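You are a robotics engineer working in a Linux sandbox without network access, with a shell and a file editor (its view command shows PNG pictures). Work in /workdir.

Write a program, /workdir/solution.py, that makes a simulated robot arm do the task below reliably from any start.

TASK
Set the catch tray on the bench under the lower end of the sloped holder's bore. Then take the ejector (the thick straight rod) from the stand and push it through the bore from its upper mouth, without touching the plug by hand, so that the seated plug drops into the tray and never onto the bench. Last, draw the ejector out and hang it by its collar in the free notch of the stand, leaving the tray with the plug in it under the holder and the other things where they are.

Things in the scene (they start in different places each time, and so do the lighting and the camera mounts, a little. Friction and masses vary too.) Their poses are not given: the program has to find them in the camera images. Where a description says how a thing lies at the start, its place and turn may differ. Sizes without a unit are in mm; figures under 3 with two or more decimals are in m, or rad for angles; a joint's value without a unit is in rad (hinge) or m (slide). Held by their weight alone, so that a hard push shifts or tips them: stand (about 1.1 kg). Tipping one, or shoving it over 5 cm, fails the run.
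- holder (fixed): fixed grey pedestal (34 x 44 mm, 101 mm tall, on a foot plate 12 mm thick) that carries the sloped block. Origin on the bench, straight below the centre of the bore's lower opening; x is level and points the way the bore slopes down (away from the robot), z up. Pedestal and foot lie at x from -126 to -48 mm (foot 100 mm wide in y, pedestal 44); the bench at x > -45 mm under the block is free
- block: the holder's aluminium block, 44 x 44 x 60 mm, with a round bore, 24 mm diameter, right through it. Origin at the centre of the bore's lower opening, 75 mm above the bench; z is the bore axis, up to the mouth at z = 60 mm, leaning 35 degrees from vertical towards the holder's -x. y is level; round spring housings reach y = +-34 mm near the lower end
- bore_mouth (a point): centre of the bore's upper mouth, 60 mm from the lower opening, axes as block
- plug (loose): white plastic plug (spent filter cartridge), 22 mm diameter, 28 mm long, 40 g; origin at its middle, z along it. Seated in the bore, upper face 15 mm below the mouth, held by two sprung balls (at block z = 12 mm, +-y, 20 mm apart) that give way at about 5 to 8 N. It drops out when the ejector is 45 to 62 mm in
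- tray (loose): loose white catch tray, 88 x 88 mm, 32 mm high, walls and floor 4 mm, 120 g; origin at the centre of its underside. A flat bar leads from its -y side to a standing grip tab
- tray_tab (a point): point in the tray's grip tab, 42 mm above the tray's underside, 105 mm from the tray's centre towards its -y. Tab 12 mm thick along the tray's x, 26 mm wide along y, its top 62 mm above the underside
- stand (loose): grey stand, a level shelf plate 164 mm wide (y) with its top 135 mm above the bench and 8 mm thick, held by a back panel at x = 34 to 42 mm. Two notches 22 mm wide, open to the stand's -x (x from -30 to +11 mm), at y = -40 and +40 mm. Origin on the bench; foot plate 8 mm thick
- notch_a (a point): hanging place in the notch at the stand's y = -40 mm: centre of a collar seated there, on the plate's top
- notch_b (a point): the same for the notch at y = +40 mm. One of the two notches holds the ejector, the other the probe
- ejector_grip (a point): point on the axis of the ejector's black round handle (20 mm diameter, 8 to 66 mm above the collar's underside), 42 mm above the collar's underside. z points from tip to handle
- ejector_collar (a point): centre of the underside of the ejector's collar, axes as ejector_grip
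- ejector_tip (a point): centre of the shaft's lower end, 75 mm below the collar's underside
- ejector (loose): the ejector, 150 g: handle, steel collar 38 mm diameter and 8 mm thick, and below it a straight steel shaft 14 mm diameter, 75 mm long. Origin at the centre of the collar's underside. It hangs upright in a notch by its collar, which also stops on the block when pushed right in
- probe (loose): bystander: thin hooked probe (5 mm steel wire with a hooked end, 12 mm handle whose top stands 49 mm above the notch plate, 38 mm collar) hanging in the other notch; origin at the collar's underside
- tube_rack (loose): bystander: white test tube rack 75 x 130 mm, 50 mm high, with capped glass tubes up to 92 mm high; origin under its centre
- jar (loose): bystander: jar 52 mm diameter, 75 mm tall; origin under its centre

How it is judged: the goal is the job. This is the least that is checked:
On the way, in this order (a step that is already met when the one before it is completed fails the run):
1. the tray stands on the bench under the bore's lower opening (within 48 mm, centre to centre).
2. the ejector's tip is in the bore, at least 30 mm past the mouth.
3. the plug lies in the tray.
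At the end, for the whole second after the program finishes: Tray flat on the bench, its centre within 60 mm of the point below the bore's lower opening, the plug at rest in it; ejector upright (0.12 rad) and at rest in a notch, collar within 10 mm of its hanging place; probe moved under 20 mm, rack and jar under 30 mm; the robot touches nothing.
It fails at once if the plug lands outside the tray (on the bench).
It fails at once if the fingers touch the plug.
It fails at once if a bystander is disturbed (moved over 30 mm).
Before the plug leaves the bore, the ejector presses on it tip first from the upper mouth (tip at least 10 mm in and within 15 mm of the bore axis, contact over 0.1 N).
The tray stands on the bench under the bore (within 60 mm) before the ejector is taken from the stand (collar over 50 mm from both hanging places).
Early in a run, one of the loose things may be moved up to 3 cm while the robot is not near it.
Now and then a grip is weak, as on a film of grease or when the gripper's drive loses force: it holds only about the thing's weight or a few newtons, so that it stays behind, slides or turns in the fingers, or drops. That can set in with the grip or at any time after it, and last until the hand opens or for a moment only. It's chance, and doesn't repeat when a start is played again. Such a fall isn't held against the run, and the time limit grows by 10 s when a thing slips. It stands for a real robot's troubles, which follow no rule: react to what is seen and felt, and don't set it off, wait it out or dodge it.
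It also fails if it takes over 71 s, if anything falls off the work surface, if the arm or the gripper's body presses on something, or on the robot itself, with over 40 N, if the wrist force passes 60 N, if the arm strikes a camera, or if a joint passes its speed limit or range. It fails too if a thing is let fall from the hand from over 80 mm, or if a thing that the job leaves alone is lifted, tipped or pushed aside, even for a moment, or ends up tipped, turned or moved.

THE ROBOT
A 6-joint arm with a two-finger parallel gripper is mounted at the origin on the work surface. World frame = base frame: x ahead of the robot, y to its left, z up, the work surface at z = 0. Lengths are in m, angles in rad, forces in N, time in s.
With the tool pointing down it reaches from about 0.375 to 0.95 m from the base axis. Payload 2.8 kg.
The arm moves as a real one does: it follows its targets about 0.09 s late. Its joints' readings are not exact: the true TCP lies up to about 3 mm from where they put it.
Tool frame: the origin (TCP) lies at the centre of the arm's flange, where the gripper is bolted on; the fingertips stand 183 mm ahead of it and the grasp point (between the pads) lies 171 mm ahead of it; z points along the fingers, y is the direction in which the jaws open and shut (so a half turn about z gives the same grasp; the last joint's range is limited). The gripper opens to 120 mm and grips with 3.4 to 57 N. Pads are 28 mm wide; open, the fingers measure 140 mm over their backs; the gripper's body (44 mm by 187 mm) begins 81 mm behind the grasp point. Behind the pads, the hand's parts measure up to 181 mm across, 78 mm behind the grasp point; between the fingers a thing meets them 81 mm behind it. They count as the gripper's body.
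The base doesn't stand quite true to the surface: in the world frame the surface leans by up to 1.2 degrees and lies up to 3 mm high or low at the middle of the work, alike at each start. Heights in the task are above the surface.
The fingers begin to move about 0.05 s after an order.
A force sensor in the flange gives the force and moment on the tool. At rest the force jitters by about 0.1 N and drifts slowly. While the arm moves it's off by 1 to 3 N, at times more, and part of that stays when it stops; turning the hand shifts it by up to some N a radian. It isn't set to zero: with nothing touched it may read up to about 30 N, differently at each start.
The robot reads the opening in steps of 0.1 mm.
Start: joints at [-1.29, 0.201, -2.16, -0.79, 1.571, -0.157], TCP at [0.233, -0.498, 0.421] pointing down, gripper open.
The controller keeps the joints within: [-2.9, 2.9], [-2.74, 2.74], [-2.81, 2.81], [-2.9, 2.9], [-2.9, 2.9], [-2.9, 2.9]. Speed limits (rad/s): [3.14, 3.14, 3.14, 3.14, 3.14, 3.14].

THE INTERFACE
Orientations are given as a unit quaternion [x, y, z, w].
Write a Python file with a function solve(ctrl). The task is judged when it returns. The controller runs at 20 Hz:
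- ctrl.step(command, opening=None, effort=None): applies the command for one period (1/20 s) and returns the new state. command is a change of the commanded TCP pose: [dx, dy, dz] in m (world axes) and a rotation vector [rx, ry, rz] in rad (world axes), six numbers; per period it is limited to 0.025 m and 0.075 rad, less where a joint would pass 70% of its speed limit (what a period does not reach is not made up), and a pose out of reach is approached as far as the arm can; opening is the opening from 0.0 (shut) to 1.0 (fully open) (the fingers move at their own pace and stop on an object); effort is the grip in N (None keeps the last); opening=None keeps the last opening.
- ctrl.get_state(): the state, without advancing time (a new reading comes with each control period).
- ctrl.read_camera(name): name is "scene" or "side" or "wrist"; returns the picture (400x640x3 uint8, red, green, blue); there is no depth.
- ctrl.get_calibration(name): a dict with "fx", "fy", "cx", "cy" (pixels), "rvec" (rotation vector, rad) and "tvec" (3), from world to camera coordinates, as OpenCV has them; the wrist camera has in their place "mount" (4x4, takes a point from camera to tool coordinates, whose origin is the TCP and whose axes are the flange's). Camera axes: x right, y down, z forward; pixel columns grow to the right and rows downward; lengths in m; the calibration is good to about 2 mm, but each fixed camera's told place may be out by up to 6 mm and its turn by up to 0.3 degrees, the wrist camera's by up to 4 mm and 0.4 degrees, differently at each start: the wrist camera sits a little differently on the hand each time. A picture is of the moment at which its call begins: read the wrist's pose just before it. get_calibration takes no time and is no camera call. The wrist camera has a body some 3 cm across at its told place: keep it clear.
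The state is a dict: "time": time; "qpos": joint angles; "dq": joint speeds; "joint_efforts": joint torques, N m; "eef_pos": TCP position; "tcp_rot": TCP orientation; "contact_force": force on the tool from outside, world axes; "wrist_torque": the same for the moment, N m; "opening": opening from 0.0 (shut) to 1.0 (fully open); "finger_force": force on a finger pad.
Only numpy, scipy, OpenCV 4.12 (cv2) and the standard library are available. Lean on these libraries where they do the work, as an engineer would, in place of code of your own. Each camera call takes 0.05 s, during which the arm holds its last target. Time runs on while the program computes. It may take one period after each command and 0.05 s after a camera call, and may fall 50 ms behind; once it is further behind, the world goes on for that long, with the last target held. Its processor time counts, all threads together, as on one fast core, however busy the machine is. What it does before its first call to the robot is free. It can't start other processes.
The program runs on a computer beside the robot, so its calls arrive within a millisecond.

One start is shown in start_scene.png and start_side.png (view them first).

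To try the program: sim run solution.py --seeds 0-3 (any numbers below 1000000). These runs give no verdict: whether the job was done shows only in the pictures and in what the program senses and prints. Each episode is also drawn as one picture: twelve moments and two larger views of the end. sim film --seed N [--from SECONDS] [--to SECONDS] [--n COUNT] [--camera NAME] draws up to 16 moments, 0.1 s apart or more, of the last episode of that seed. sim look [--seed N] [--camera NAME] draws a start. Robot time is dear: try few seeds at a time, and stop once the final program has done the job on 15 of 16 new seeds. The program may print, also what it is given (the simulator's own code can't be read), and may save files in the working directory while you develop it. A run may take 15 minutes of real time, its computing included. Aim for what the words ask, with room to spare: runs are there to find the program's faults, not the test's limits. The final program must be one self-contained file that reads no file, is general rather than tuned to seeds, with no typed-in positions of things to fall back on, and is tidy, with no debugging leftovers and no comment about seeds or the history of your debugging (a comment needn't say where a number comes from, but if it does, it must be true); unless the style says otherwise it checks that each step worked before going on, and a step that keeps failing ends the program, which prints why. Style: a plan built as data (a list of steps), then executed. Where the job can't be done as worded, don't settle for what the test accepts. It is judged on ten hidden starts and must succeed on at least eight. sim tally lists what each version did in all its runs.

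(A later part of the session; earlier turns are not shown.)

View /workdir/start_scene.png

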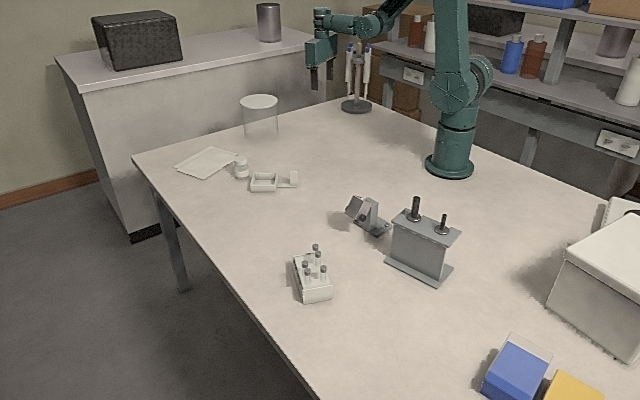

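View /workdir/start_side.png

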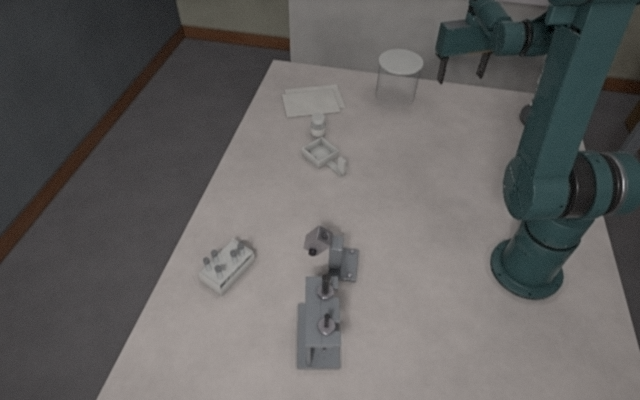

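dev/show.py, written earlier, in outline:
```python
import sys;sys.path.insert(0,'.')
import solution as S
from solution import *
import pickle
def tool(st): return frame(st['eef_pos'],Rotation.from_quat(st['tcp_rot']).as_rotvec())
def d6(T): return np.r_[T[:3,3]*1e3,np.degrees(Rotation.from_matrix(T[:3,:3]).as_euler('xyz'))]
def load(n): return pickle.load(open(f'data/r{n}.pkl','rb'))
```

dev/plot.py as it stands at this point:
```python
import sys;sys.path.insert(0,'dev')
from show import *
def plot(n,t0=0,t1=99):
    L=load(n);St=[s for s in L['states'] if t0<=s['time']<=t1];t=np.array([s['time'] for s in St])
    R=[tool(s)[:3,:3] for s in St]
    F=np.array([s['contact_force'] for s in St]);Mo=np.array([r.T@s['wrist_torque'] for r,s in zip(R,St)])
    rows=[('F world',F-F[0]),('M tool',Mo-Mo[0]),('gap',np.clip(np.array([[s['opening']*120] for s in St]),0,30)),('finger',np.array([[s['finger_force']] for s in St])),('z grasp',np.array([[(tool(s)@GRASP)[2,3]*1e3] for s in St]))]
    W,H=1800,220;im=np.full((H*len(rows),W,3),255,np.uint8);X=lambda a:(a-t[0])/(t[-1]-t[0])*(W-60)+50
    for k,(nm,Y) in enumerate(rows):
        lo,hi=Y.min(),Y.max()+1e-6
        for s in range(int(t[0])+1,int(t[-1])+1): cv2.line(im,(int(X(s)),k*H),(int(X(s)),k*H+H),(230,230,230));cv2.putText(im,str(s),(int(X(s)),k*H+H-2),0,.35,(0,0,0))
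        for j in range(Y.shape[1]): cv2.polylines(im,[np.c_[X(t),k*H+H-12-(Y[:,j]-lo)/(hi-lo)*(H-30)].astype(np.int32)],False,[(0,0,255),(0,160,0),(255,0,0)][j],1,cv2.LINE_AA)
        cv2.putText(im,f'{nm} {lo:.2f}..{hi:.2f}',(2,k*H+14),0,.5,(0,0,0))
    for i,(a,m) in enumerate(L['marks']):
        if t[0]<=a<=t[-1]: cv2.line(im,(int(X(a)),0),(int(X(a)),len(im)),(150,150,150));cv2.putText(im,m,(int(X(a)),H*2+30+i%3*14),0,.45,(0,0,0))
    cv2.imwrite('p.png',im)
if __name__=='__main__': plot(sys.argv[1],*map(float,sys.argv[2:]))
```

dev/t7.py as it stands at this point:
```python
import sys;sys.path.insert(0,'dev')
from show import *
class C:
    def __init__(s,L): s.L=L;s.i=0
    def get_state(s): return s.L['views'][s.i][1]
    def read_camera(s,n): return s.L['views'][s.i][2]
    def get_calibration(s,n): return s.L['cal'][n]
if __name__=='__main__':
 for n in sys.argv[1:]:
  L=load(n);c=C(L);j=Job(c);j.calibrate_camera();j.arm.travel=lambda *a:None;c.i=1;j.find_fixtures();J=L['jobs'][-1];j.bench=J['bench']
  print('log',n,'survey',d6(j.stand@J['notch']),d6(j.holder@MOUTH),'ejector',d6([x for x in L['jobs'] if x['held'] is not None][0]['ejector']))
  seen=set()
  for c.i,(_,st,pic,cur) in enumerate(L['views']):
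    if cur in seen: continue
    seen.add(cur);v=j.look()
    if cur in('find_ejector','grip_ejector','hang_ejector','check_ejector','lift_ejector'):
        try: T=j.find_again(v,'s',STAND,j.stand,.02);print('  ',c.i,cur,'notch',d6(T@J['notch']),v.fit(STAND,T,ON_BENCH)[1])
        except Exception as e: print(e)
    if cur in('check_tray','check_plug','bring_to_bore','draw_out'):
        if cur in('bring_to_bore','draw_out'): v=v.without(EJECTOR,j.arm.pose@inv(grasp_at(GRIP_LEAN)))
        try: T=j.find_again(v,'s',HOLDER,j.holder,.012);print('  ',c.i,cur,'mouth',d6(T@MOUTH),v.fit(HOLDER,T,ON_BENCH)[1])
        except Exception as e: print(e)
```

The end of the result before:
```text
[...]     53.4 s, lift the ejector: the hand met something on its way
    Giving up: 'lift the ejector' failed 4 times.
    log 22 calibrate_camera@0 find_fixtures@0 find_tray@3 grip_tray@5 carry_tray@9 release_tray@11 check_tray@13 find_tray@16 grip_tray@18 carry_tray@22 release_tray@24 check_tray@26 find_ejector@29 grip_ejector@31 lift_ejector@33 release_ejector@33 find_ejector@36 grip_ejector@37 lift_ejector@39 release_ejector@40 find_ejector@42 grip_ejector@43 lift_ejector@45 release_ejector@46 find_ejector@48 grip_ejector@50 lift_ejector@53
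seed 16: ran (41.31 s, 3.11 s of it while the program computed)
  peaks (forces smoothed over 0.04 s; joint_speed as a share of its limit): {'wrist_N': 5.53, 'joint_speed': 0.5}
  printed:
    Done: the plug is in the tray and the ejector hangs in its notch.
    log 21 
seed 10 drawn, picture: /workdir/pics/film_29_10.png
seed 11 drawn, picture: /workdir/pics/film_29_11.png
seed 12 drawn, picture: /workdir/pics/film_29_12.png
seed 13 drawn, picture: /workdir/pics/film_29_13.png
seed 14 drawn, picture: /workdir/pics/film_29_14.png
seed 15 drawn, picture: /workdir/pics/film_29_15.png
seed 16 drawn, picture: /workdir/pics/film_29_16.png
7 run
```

```bash
cd /workdir; cat > dev/jobs.py <<'E'
import sys;sys.path.insert(0,'dev')
from show import *
L=load(sys.argv[1])
for (t,m),J in zip(L['marks'],L['jobs']):
    print(f'{t:.1f}',m,J['place'],'held',None if J['held'] is None else d6(DOWN@J['held'])[[0,2,4]],*[f'{k} {d6(J[k])[[0,1,2,5]]}' for k in('tray','stand','ejector') if J[k] is not None])
E
python3 dev/jobs.py 15 | sed -n 9,36p; python3 dev/show.py 15 7 10 13 14 15 16 17 18 19 20 21 22 >/dev/null; cp m.png m1.png; python3 dev/jobs.py 22; python3 dev/show.py 22 1 2 3 4 5 6 7 8 9 10 11 12 >/dev/null; python3 dev/plot.py 22 5
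```

View /workdir/m1.png

View /workdir/m.png

View /workdir/p.png

```text
18.6 grip_ejector notch held None tray [572.7 -94.2  -1.2  -8.4] stand [575.5 317.7  -2.5  17.2] ejector [586.6 278.7 132.4  17.2]
20.8 lift_ejector notch held [  9.5 -25.7 -20. ] tray [572.7 -94.2  -1.2  -8.4] stand [575.5 317.7  -2.5  17.2] ejector [587.4 279.9 132.2  17.2]
21.7 release_ejector notch held [  2.1 -33.1 -20.1] tray [572.7 -94.2  -1.2  -8.4] stand [575.5 317.7  -2.5  17.2] ejector [587.4 279.9 132.2  17.2]
24.6 find_ejector notch held None tray [572.7 -94.2  -1.2  -8.4] stand [575.5 317.7  -2.5  17.2] ejector [587.4 279.9 132.2  17.2]
25.5 grip_ejector notch held None tray [572.7 -94.2  -1.2  -8.4] stand [578.7 316.9  -2.3  19.5] ejector [594.6 275.  132.4  19.5]
28.1 lift_ejector notch held [  9.6 -26.1 -20. ] tray [572.7 -94.2  -1.2  -8.4] stand [578.7 316.9  -2.3  19.5] ejector [595.4 276.2 132.3  19.5]
28.8 release_ejector notch held [  1.8 -33.7 -20. ] tray [572.7 -94.2  -1.2  -8.4] stand [578.7 316.9  -2.3  19.5] ejector [595.4 276.2 132.3  19.5]
31.9 find_ejector notch held None tray [572.7 -94.2  -1.2  -8.4] stand [578.7 316.9  -2.3  19.5] ejector [595.4 276.2 132.3  19.5]
33.2 grip_ejector notch held None tray [572.7 -94.2  -1.2  -8.4] stand [583.4 312.9  -2.5  23. ] ejector [598.6 277.8 132.3  23. ]
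35.7 lift_ejector notch held [  9.3 -25.8 -20. ] tray [572.7 -94.2  -1.2  -8.4] stand [583.4 312.9  -2.5  23. ] ejector [599.8 279.1 132.2  23. ]
37.7 bring_to_bore air held [  9.3 -26.1 -20.1] tray [572.7 -94.2  -1.2  -8.4] stand [583.4 312.9  -2.5  23. ] ejector [599.8 279.1 132.2  23. ]
40.2 line_up air held [  9.3 -26.1 -20.1] tray [572.7 -94.2  -1.2  -8.4] stand [583.4 312.9  -2.5  23. ] ejector [599.8 279.1 132.2  23. ]
40.3 enter_bore air held [  8.  -28.3 -19.3] tray [572.7 -94.2  -1.2  -8.4] stand [583.4 312.9  -2.5  23. ] ejector [599.8 279.1 132.2  23. ]
41.4 push_plug bore held [  8.  -28.3 -19.3] tray [572.7 -94.2  -1.2  -8.4] stand [583.4 312.9  -2.5  23. ] ejector [599.8 279.1 132.2  23. ]
43.2 draw_out bore held [  6.9 -29.7 -19.2] tray [572.7 -94.2  -1.2  -8.4] stand [583.4 312.9  -2.5  23. ] ejector [599.8 279.1 132.2  23. ]
44.1 release_ejector bore held [ -0.1 -38.8 -19.2] tray [572.7 -94.2  -1.2  -8.4] stand [583.4 312.9  -2.5  23. ] ejector [599.8 279.1 132.2  23. ]
46.6 find_ejector bore held None tray [572.7 -94.2  -1.2  -8.4] stand [583.4 312.9  -2.5  23. ] ejector [599.8 279.1 132.2  23. ]
47.8 grip_ejector bore held None tray [572.7 -94.2  -1.2  -8.4] stand [583.4 312.9  -2.5  23. ] ejector [513.8 -77.2 116.9  -7.6]
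50.0 draw_out bore held [  9.4 -27.2 -19.9] tray [572.7 -94.2  -1.2  -8.4] stand [583.4 312.9  -2.5  23. ] ejector [514.2 -76.1 115.   -7.6]
52.2 hang_ejector air held [  8.1 -28.7 -19.9] tray [572.7 -94.2  -1.2  -8.4] stand [583.4 312.9  -2.5  23. ] ejector [514.2 -76.1 115.   -7.6]
57.5 release_ejector notch held [ -2.  -37.4 -10. ] tray [572.7 -94.2  -1.2  -8.4] stand [584.1 313.2  -3.3  23. ] ejector [514.2 -76.1 115.   -7.6]
58.8 hang_ejector air held [ -2.4 -37.6 -10. ] tray [572.7 -94.2  -1.2  -8.4] stand [584.1 313.2  -3.3  23. ] ejector [514.2 -76.1 115.   -7.6]
62.0 release_ejector notch held [ -2.6 -38.7 -10.5] tray [572.7 -94.2  -1.2  -8.4] stand [584.1 313.1  -3.1  23. ] ejector [514.2 -76.1 115.   -7.6]
63.4 hang_ejector air held [ -2.6 -39.3 -10.5] tray [572.7 -94.2  -1.2  -8.4] stand [584.1 313.1  -3.1  23. ] ejector [514.2 -76.1 115.   -7.6]
66.5 release_ejector notch held [ -2.9 -39.7 -10.4] tray [572.7 -94.2  -1.2  -8.4] stand [584.2 313.1  -3.2  23. ] ejector [514.2 -76.1 115.   -7.6]
68.0 hang_ejector air held [ -2.4 -38.7 -10.4] tray [572.7 -94.2  -1.2  -8.4] stand [584.2 313.1  -3.2  23. ] ejector [514.2 -76.1 115.   -7.6]
71.1 release_ejector notch held [ -3.7 -40.5 -10. ] tray [572.7 -94.2  -1.2  -8.4] stand [584.2 313.1  -3.   23. ] ejector [514.2 -76.1 115.   -7.6]
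72.5 hang_ejector air held [ -3.9 -41.4 -10. ] tray [572.7 -94.2  -1.2  -8.4] stand [584.2 313.1  -3.   23. ] ejector [514.2 -76.1 115.   -7.6]
0.0 calibrate_camera notch held None
0.1 find_fixtures notch held None
3.3 find_tray notch held None stand [474.6 201.2  -2.   25.5]
4.9 grip_tray notch held None tray [ 494.7 -196.6   -5.4  -18.9] stand [474.6 201.2  -2.   25.5]
8.6 carry_tray notch held None tray [ 493.  -196.2   -5.1  -19. ] stand [474.6 201.2  -2.   25.5]
11.4 release_tray notch held None tray [ 493.  -196.2   -5.1  -19. ] stand [474.6 201.2  -2.   25.5]
13.0 check_tray notch held None tray [ 493.  -196.2   -5.1  -19. ] stand [474.6 201.2  -2.   25.5]
16.3 find_tray notch held None tray [720.8 -69.    5.3 -16.8] stand [474.6 201.2  -2.   25.5]
18.4 grip_tray notch held None tray [714.  -66.6  -0.4 -15.3] stand [474.6 201.2  -2.   25.5]
22.0 carry_tray notch held None tray [715.1 -70.1   1.3 -16.8] stand [474.6 201.2  -2.   25.5]
23.7 release_tray notch held None tray [715.1 -70.1   1.3 -16.8] stand [474.6 201.2  -2.   25.5]
25.8 check_tray notch held None tray [715.1 -70.1   1.3 -16.8] stand [474.6 201.2  -2.   25.5]
28.8 find_ejector notch held None tray [721.8 -59.2  -5.  -16. ] stand [474.6 201.2  -2.   25.5]
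30.6 grip_ejector notch held None tray [721.8 -59.2  -5.  -16. ] stand [474.4 202.4  -6.6  25.6] ejector [491.8 166.9 128.4  25.6]
32.6 lift_ejector notch held [  9.6 -26.2 -20. ] tray [721.8 -59.2  -5.  -16. ] stand [474.4 202.4  -6.6  25.6] ejector [490.9 167.3 128.3  25.6]
33.5 release_ejector notch held [  9.6 -26.2 -20. ] tray [721.8 -59.2  -5.  -16. ] stand [474.4 202.4  -6.6  25.6] ejector [490.9 167.3 128.3  25.6]
35.8 find_ejector notch held None tray [721.8 -59.2  -5.  -16. ] stand [474.4 202.4  -6.6  25.6] ejector [490.9 167.3 128.3  25.6]
36.8 grip_ejector notch held None tray [721.8 -59.2  -5.  -16. ] stand [475.7 200.3  -6.8  26.5] ejector [498.7 162.3 128.2  26.5]
39.2 lift_ejector notch held [  9.5 -25.8 -20. ] tray [721.8 -59.2  -5.  -16. ] stand [475.7 200.3  -6.8  26.5] ejector [497.5 163.7 128.1  26.5]
39.9 release_ejector notch held [  9.5 -25.8 -20. ] tray [721.8 -59.2  -5.  -16. ] stand [475.7 200.3  -6.8  26.5] ejector [497.5 163.7 128.1  26.5]
41.5 find_ejector notch held None tray [721.8 -59.2  -5.  -16. ] stand [475.7 200.3  -6.8  26.5] ejector [497.5 163.7 128.1  26.5]
42.5 grip_ejector notch held None tray [721.8 -59.2  -5.  -16. ] stand [477.7 195.9  -6.6  28.1] ejector [499.7 157.8 128.4  28.1]
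45.0 lift_ejector notch held [  9.6 -25.7 -20. ] tray [721.8 -59.2  -5.  -16. ] stand [477.7 195.9  -6.6  28.1] ejector [498.5 158.6 128.3  28.1]
45.7 release_ejector notch held [  9.6 -25.7 -20. ] tray [721.8 -59.2  -5.  -16. ] stand [477.7 195.9  -6.6  28.1] ejector [498.5 158.6 128.3  28.1]
48.2 find_ejector notch held None tray [721.8 -59.2  -5.  -16. ] stand [477.7 195.9  -6.6  28.1] ejector [498.5 158.6 128.3  28.1]
50.3 grip_ejector notch held None tray [721.8 -59.2  -5.  -16. ] stand [479.9 189.9  -6.8  29.7] ejector [505.4 154.  128.2  29.7]
52.7 lift_ejector notch held [  9.6 -25.7 -20. ] tray [721.8 -59.2  -5.  -16. ] stand [479.9 189.9  -6.8  29.7] ejector [504.4 154.8 128.1  29.7]
```

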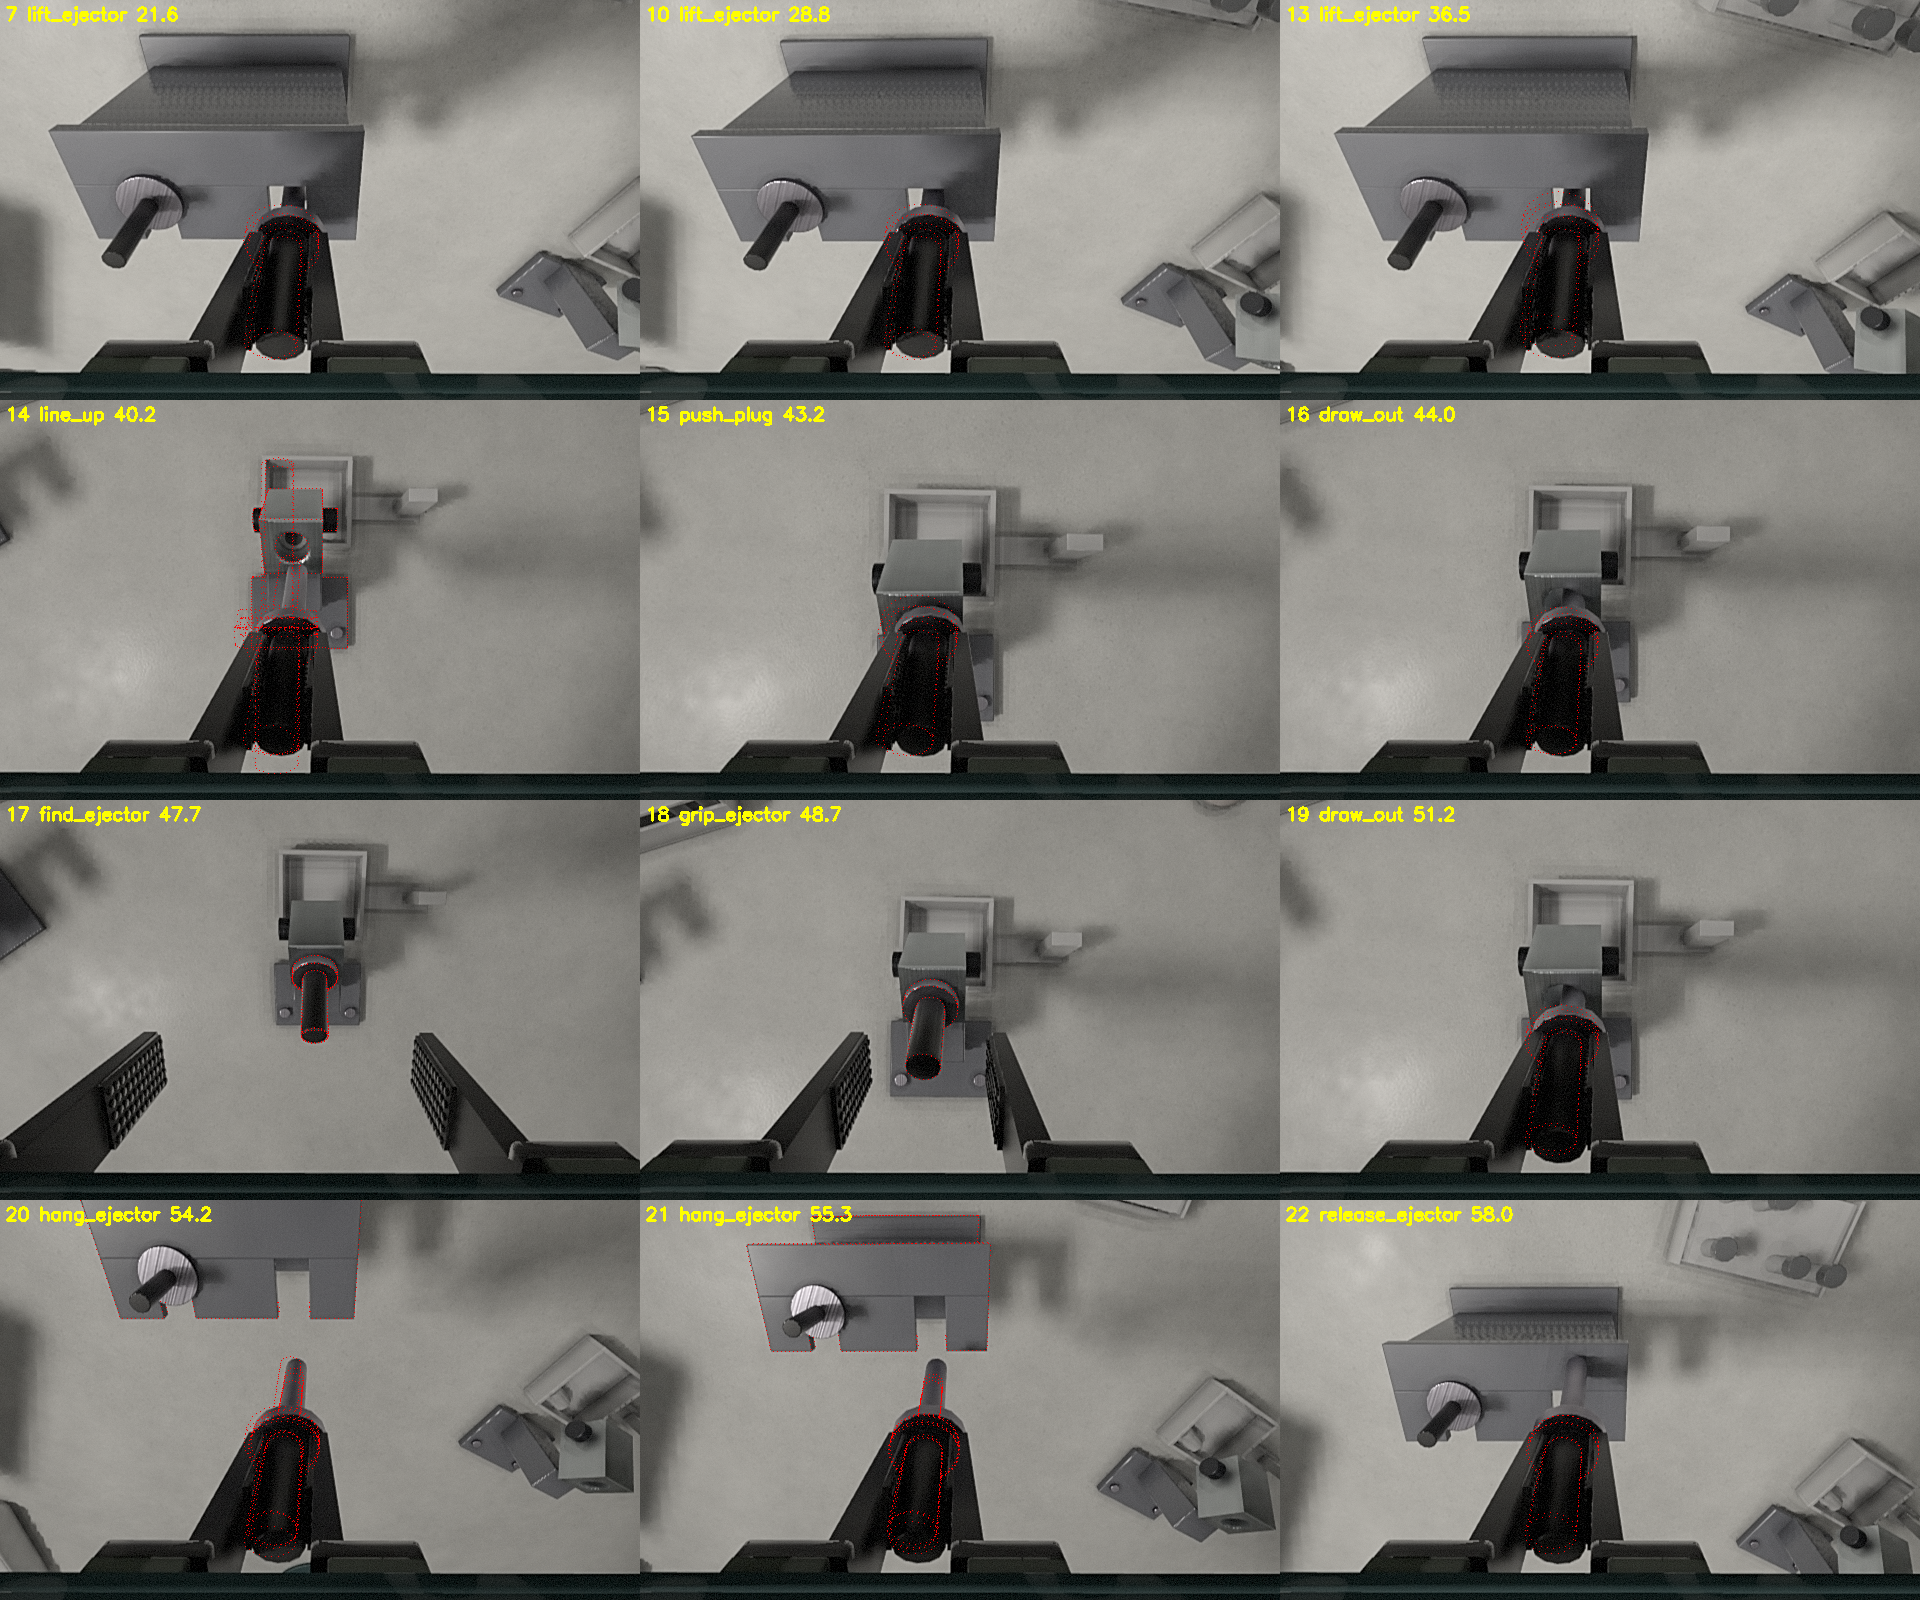

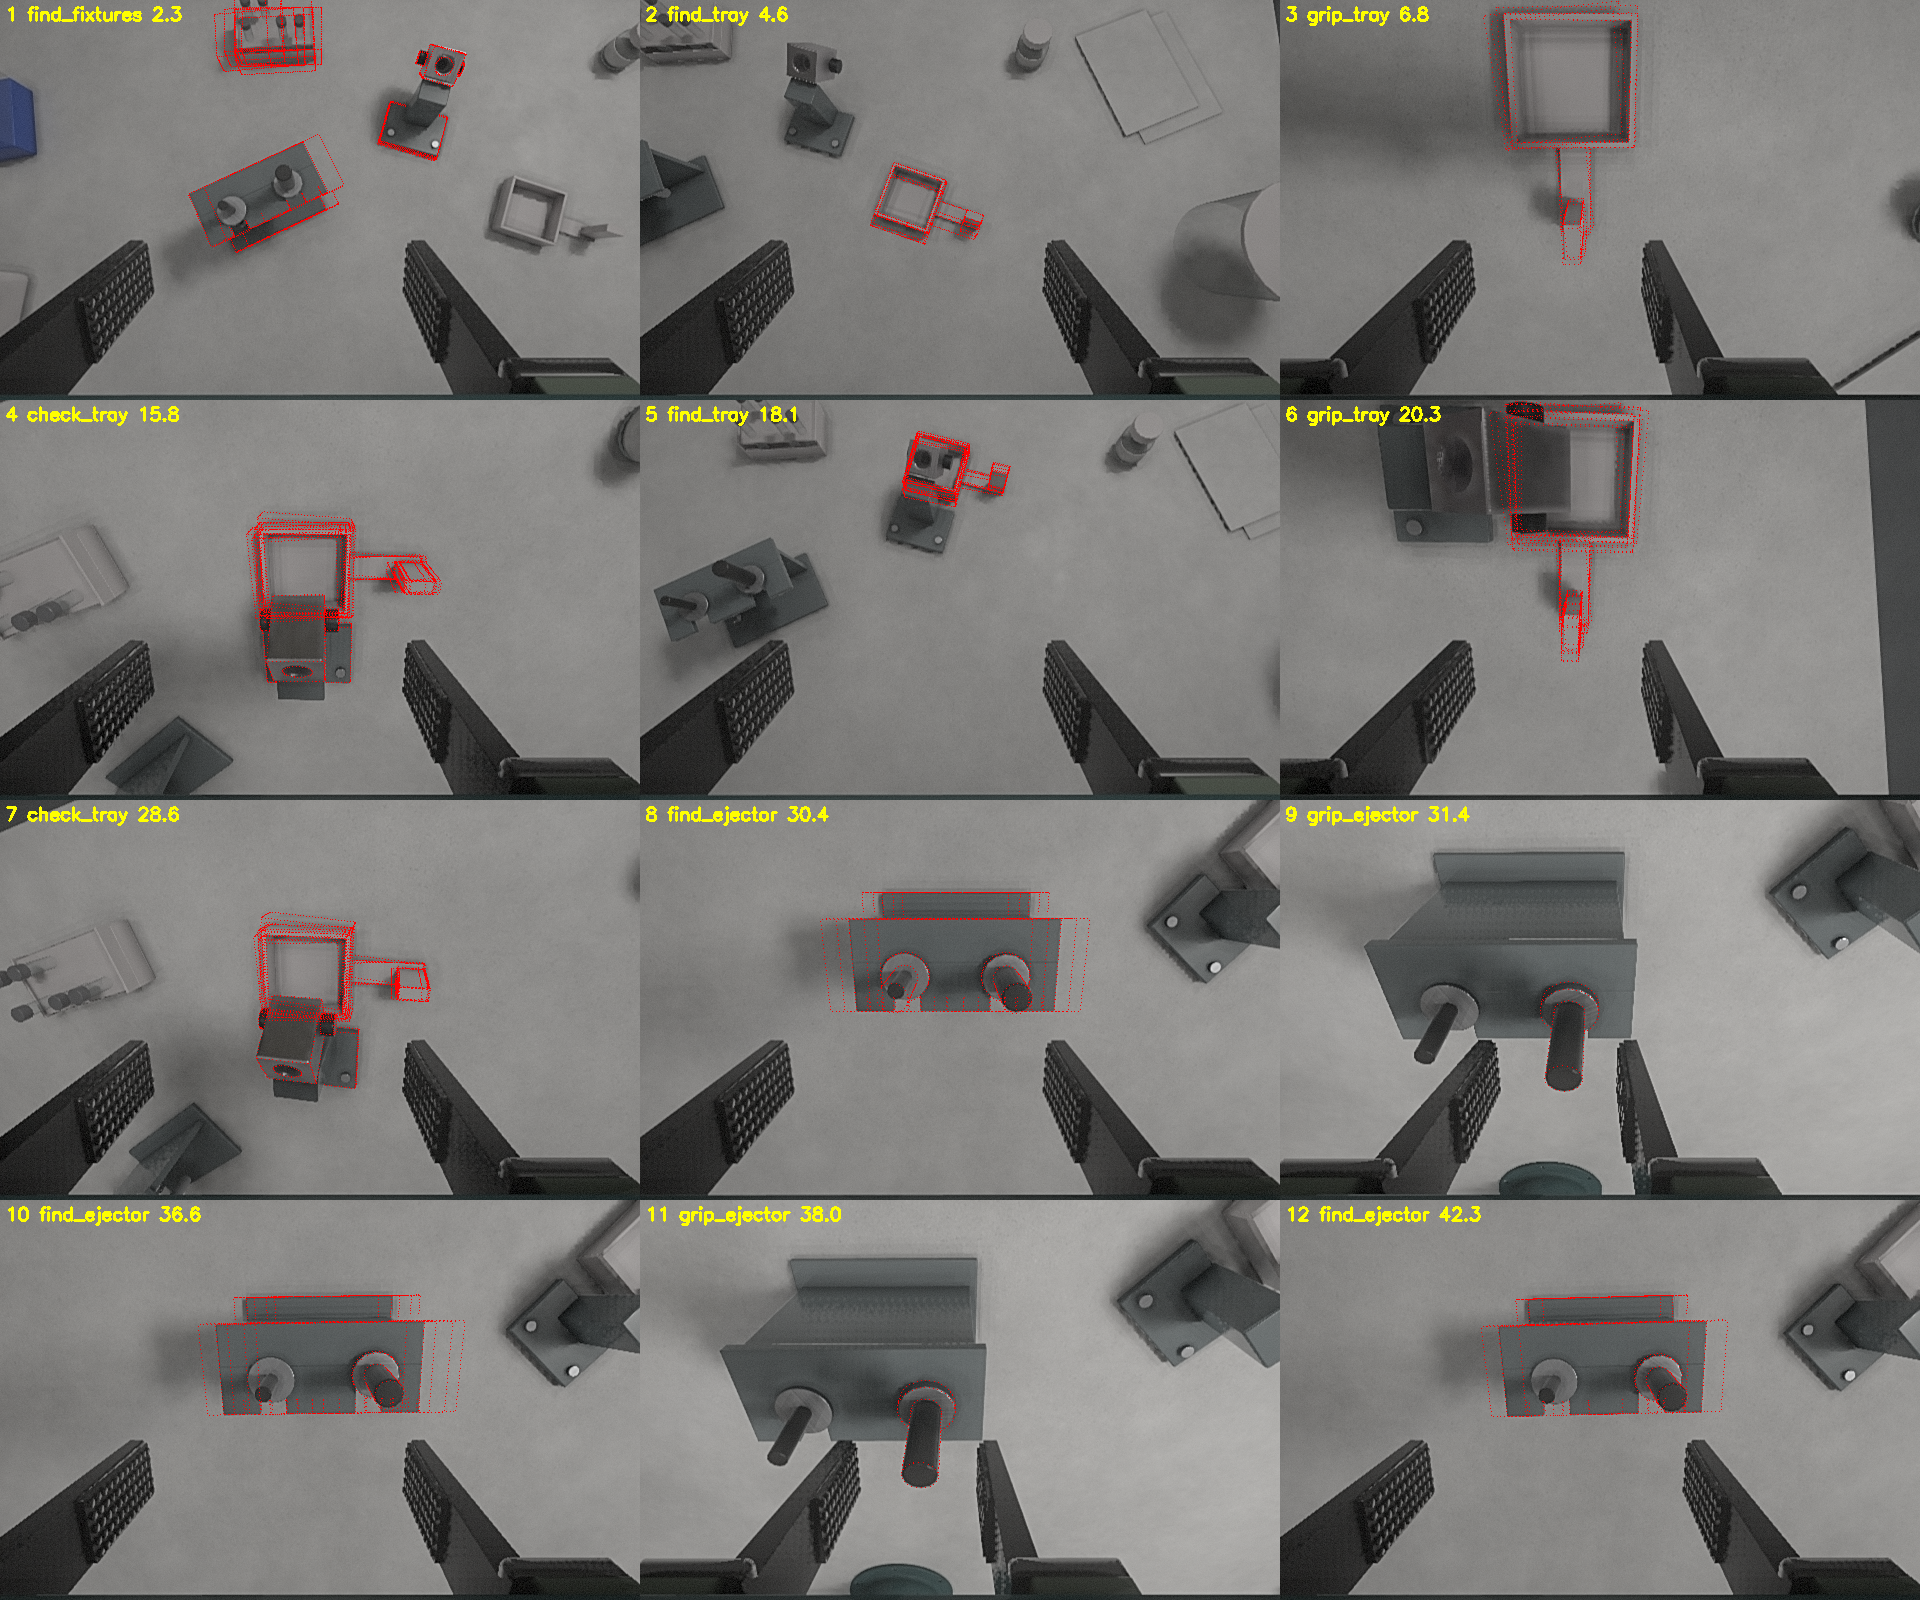

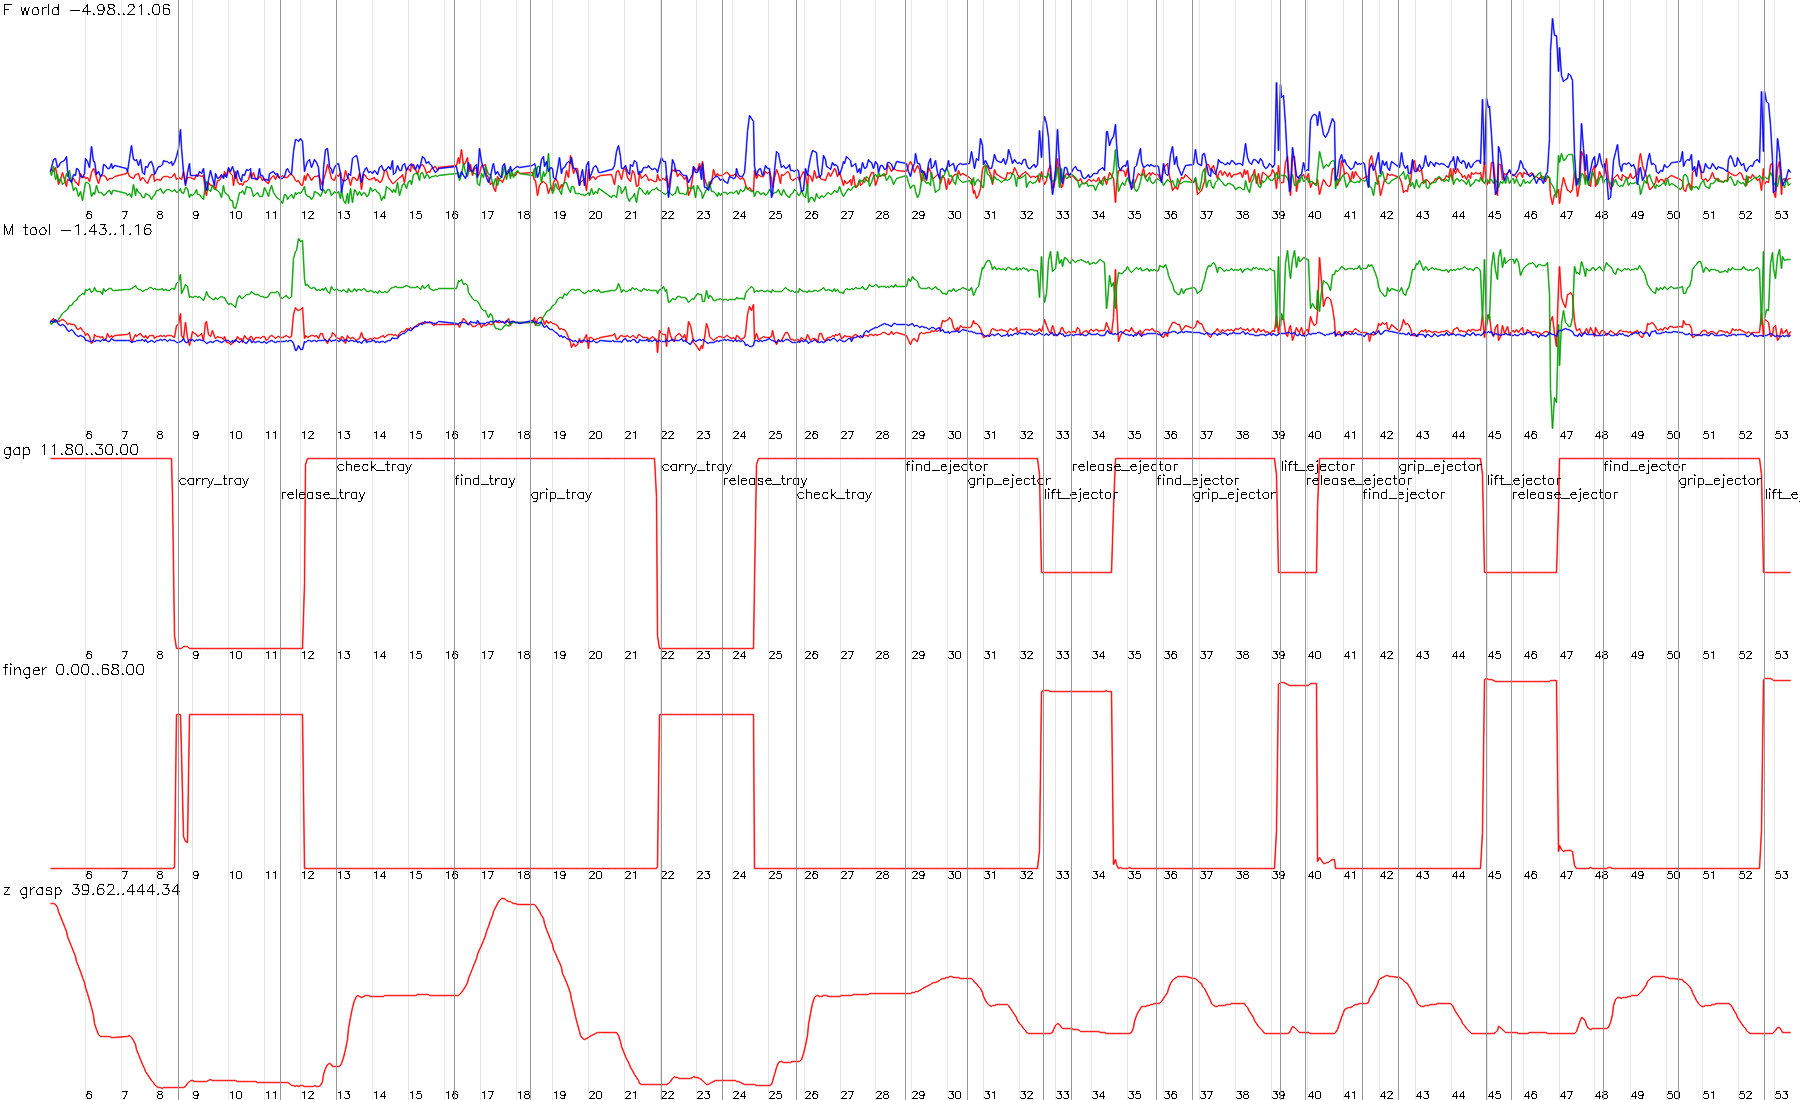

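```bash
cd /workdir; cat > dev/t21.py <<'E'
import sys;sys.path.insert(0,'dev')
from t7 import *
ims=[]
for n in sys.argv[1:]:
    L=load(n);c=C(L);M0=L['cal']['wrist']['mount'];out=[]
    for c.i in (0,1,2):
        j=Job(c)
        try: j.calibrate_camera()
        except StepFailed as e: print(e)
        out.append(np.r_[((GRASP@j.mount)-M0)[:3,3]*1e3,np.degrees(rotvec_of(inv(M0)@GRASP@j.mount))])
        if c.i==0:
            v=j.look();Z=3;im=cv2.resize((255*(v.picture[...,::-1]/255.)**.6).astype(np.uint8),None,fx=Z,fy=Z,interpolation=cv2.INTER_CUBIC)
            for u in v.project(j.arm.pose@inv(GRASP),hand_shape(120).points): cv2.circle(im,tuple(((u+.5)*Z-.5).round().astype(int).tolist()),2,(0,0,255),-1)
            ims.append(im[660:])
    print(n,*out,round(L['fits'][0][5],2))
cv2.imwrite('m.png',np.vstack(ims[:3]))
E
python3 dev/t21.py 15 22 11 0 6 7 8 9 10 13 14 16 17 18 19 20 21
```

View /workdir/m.png

```text
15 [-1.1  3.2 -3.4  0.1 -0.1 -0.1] [-1.1  2.9 -1.2  0.2 -0.1 -0.1] [-0.9  2.7 -3.   0.1 -0.  -0.1] 0.58
22 [1.2 0.8 6.9 0.  0.1 0.2] [-2.5  2.9  3.5  0.2  0.  -0. ] [-2.3  2.7  3.4  0.2  0.1  0. ] 0.64
11 [-2.6 -0.8 -1.9  0.1 -0.   0.1] [-2.5 -0.7 -1.9  0.1 -0.   0.1] [-2.5 -0.8 -1.9  0.1 -0.   0.1] 0.77
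0 [ 0.2 -2.2  2.4  0.1  0.1  0.2] [ 0.2 -1.9  2.4  0.2  0.   0.2] [ 0.1 -2.   2.4  0.2  0.   0.2] 0.66
6 [-0.4  2.   1.8  0.1  0.  -0. ] [-0.1  1.6  1.6  0.1  0.1  0.1] [0.1 1.6 1.6 0.1 0.1 0.1] 0.78
7 [ 1.  -1.6  0.5  0.2  0.  -0. ] [ 0.8 -1.4  0.4  0.2 -0.1 -0.1] [ 1.  -1.4  0.5  0.1 -0.  -0.1] 0.78
8 [-2.4 -1.   2.9  0.2  0.   0.1] [-2.3 -0.8  2.7  0.2 -0.   0.1] [-2.2 -0.7  2.7  0.2 -0.   0.1] 0.7
9 [-2.  -1.9  4.1  0.2 -0.   0. ] [-1.9 -2.1  4.1  0.1  0.   0.1] [-1.9 -2.   4.1  0.1  0.   0.1] 0.73
10 [-1.8  0.2  2.   0.1  0.   0.1] [-1.8  0.1  1.9  0.2  0.1  0.1] [-1.6  0.1  1.9  0.1  0.   0.1] 0.74
13 [-0.9  0.5  1.8  0.2 -0.  -0.1] [-1.   0.4  1.8  0.2 -0.  -0.2] [-1.1  0.8  1.7  0.1 -0.1 -0.2] 0.76
14 [-2.3 -2.4  1.9  0.2 -0.   0. ] [-2.1 -2.3  1.7  0.2 -0.1 -0. ] [-2.1 -2.3  1.7  0.2 -0.1 -0. ] 0.79
16 [-2.  -3.   2.6  0.2 -0.  -0. ] [-2.1 -2.9  2.5  0.2 -0.  -0.1] [-2.1 -2.9  2.5  0.2 -0.  -0. ] 0.81
17 [ 0.3  1.7 -0.7  0.1  0.1  0.1] [ 0.6  1.4 -0.8  0.1  0.1  0.2] [ 0.8  1.3 -0.7  0.1  0.1  0.2] 0.8
18 [-3.3 -0.6  3.6  0.2  0.1  0.1] [-3.  -0.6  3.7  0.1  0.1  0.1] [-3.2 -0.5  3.6  0.2  0.   0. ] 0.67
19 [ 0.8 -1.9  1.2  0.1  0.  -0. ] [ 1.1 -1.9 -0.3  0.2 -0.1 -0.2] [ 0.9 -1.9  1.3  0.1  0.  -0. ] 0.76
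20 [-0.5 -1.6  1.7  0.2  0.   0.1] [-0.3 -1.4  1.6  0.2 -0.1  0. ] [-0.3 -1.5  1.6  0.2 -0.   0. ] 0.78
21 [ 0.1  0.1  2.8  0.2 -0.1 -0.1] [ 0.   0.2  3.1  0.2 -0.1 -0.1] [ 0.1  0.1  2.9  0.2 -0.1 -0.1] 0.69
```

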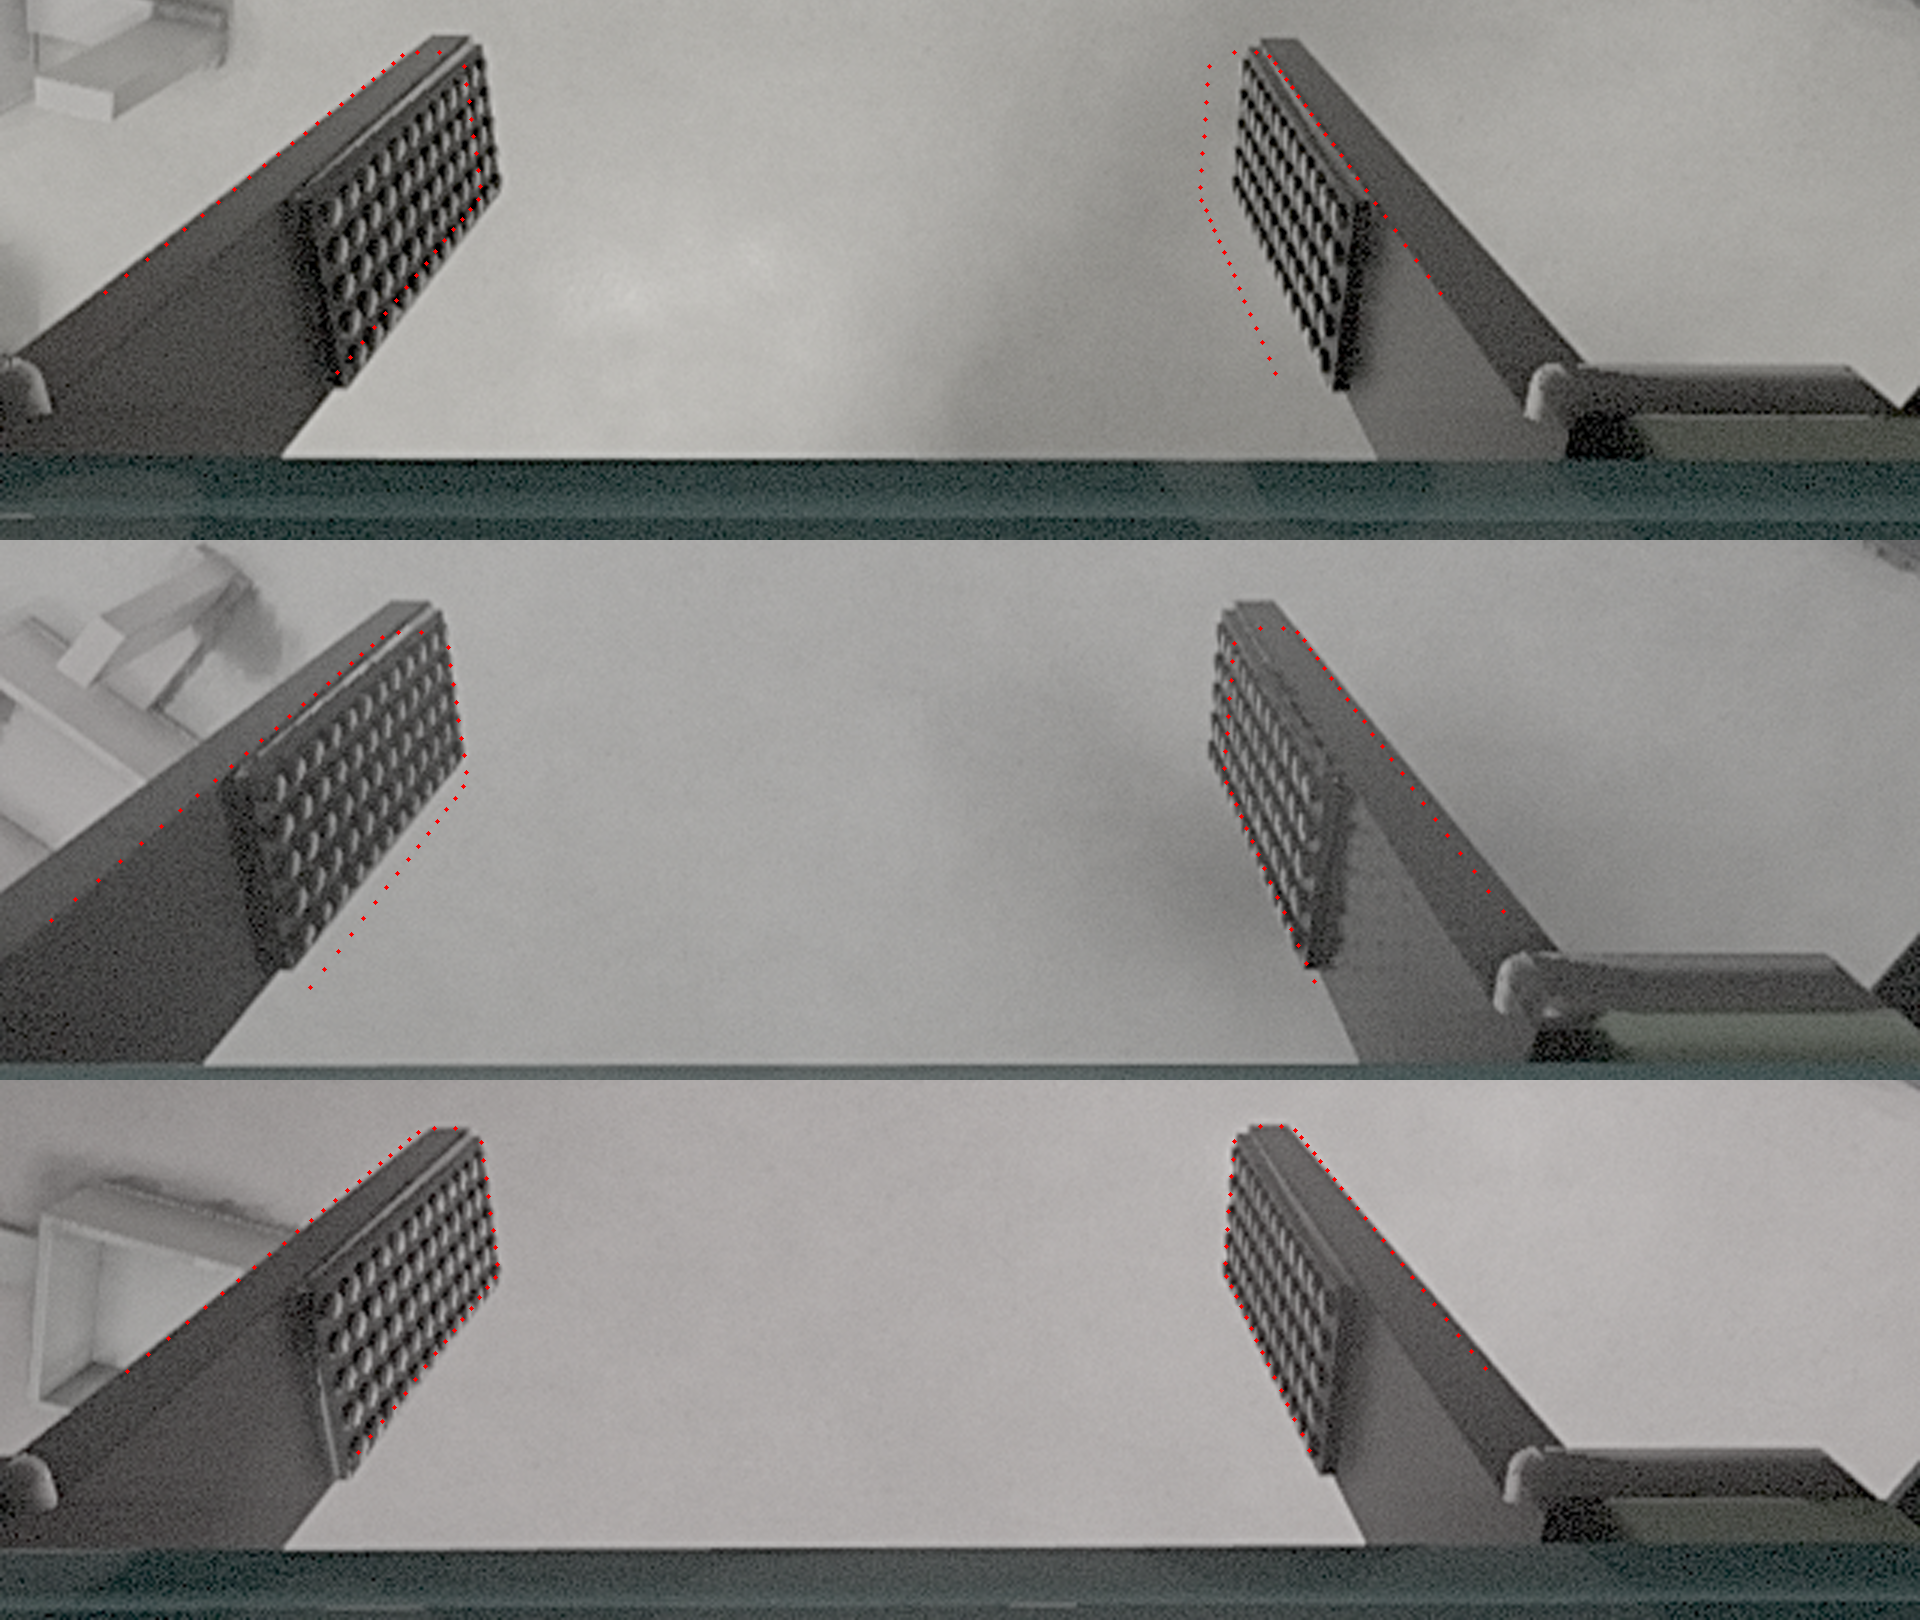

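```bash
cd /workdir; cat > dev/t22.py <<'E'
import sys;sys.path.insert(0,'dev')
from t7 import *
from scipy.optimize import least_squares
def sil(pic):
    g=cv2.GaussianBlur(pic.mean(2).astype(np.float32),(0,0),.7);g=cv2.morphologyEx(g,cv2.MORPH_OPEN,np.ones((5,5)))
    b=np.median(g[:240]);return np.dstack([np.clip(g,.3*b,.55*b)/b*255]*3)
def shp(p):
    hw,back,tip,pad,pw,ptip,back2=p;s=Shape(.1);y=60
    for k in(-1,1):
        s.lines([(hw,k*(y+back2),118),(hw,k*(y+back),tip),(hw,k*(y+4),tip)]);s.lines([(pw-2,k*(y+pad),ptip),(-pw,k*(y+pad),ptip),(-pw,k*(y+pad),137)])
    return s
p0=np.array([12.5,10,183,.5,13,182,10]);D=[];base=shp(p0)
def pts(p): return base.points+np.einsum('k,kij->ij',p-p0,dP)
Shape.SPACING=3.0
def fixed(p):
    out=[]
    hw,back,tip,pad,pw,ptip,back2=p
    for k in(-1,1):
        for a,b,n in(((hw,60+back2,118),(hw,60+back,tip-2),20),((hw,60+back-1,tip),(hw,64,tip),4),((pw-3,60+pad,ptip),(-pw+2,60+pad,ptip),8),((-pw,60+pad,ptip-3),(-pw,60+pad,138),14)):
            out.append(np.c_[np.linspace(a,b,n)*(1,k,1)*MM,np.tile(unit(np.subtract(b,a)*(1,k,1)),(n,1))])
    return np.vstack(out)
for n in (15,22,11,0,6,7,8,9,10,13,14,16,17,18,19,20,21):
    L=load(n);k=L['cal']['wrist'];M=k['mount'];v=View(sil(L['views'][0][2]),k,np.eye(4));f=Shape(.1);A=fixed(p0)
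    f.points,f.tangents=apply(inv(M),A[:,:3]),A[:,3:]@M[:3,:3]
    T,q=v.fit(f,np.eye(4),[.003]*6,(12,8,6,4,3,2,1.5,1.5));px=v.project(T,f.points)
    nrm,off,con=v._edges_near(px,unit(v.project(T,f.points+MM*f.tangents)-px),2,.1)
    D.append((v,M,px+nrm*off[:,None],nrm,np.r_[T[:3,3],rotvec_of(T)]));print(n,((M@inv(T))-M)[:3,3]*1e3,round(q,2),off.std().round(2))
def res(x):
    P=fixed(x[:7])[:,:3];r=[(x[:7]-p0)/[2,2,.2,1,2,1,3]*.3]
    for i,(v,M,px,nrm,_) in enumerate(D):
        e=x[7+6*i:13+6*i];r+=[((v.project(frame(e[:3],e[3:])@inv(M),P)-px)*nrm).sum(1),e/.003*.4]
    return np.concatenate(r)
s=least_squares(res,np.r_[p0,np.concatenate([d[4] for d in D])],loss='soft_l1',x_scale='jac',max_nfev=30);np.set_printoptions(precision=2)
print(s.x[:7],s.fun.std());E=s.x[7:].reshape(-1,6)*1e3;print(E.mean(0),E.std(0),E.min(0),E.max(0))
E
python3 dev/t22.py
```

```text
15 [-4.6 -1.9 -0.1] 0.74 0.86
22 [-2.5  2.5  4.4] 0.65 1.08
11 [-2.6 -1.  -1. ] 0.7 0.95
0 [ 0.3 -2.2  2.9] 0.76 0.89
6 [-0.3  1.7  2.3] 0.73 0.85
7 [ 1.  -1.5  1.1] 0.72 0.88
8 [-2.2 -1.2  3.7] 0.73 0.88
9 [-1.9 -2.2  4.5] 0.77 0.82
10 [-1.7 -0.1  2.4] 0.73 0.9
13 [-0.9  0.5  2.1] 0.72 0.91
14 [-1.8 -2.5  2.6] 0.77 0.83
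16 [-1.8 -3.   3.5] 0.71 0.93
17 [ 0.5  1.4 -0.2] 0.75 0.83
18 [-3.2 -0.6  4.2] 0.67 1.11
19 [ 1.2 -2.   0.3] 0.76 0.89
20 [-0.3 -1.9  2.5] 0.76 0.87
21 [ 0.2 -0.1  3.6] 0.71 0.88
[ 11.74   9.78 183.     1.56  14.14 182.11  12.16] 0.4149261813619661
[ 0.51 -0.09 -0.21  2.3   0.53  0.93] [1.61 1.59 1.73 2.98 2.17 2.34] [-3.05 -3.89 -2.53 -4.35 -3.89 -3.01] [2.58 2.1  2.75 8.37 3.71 5.34]
```

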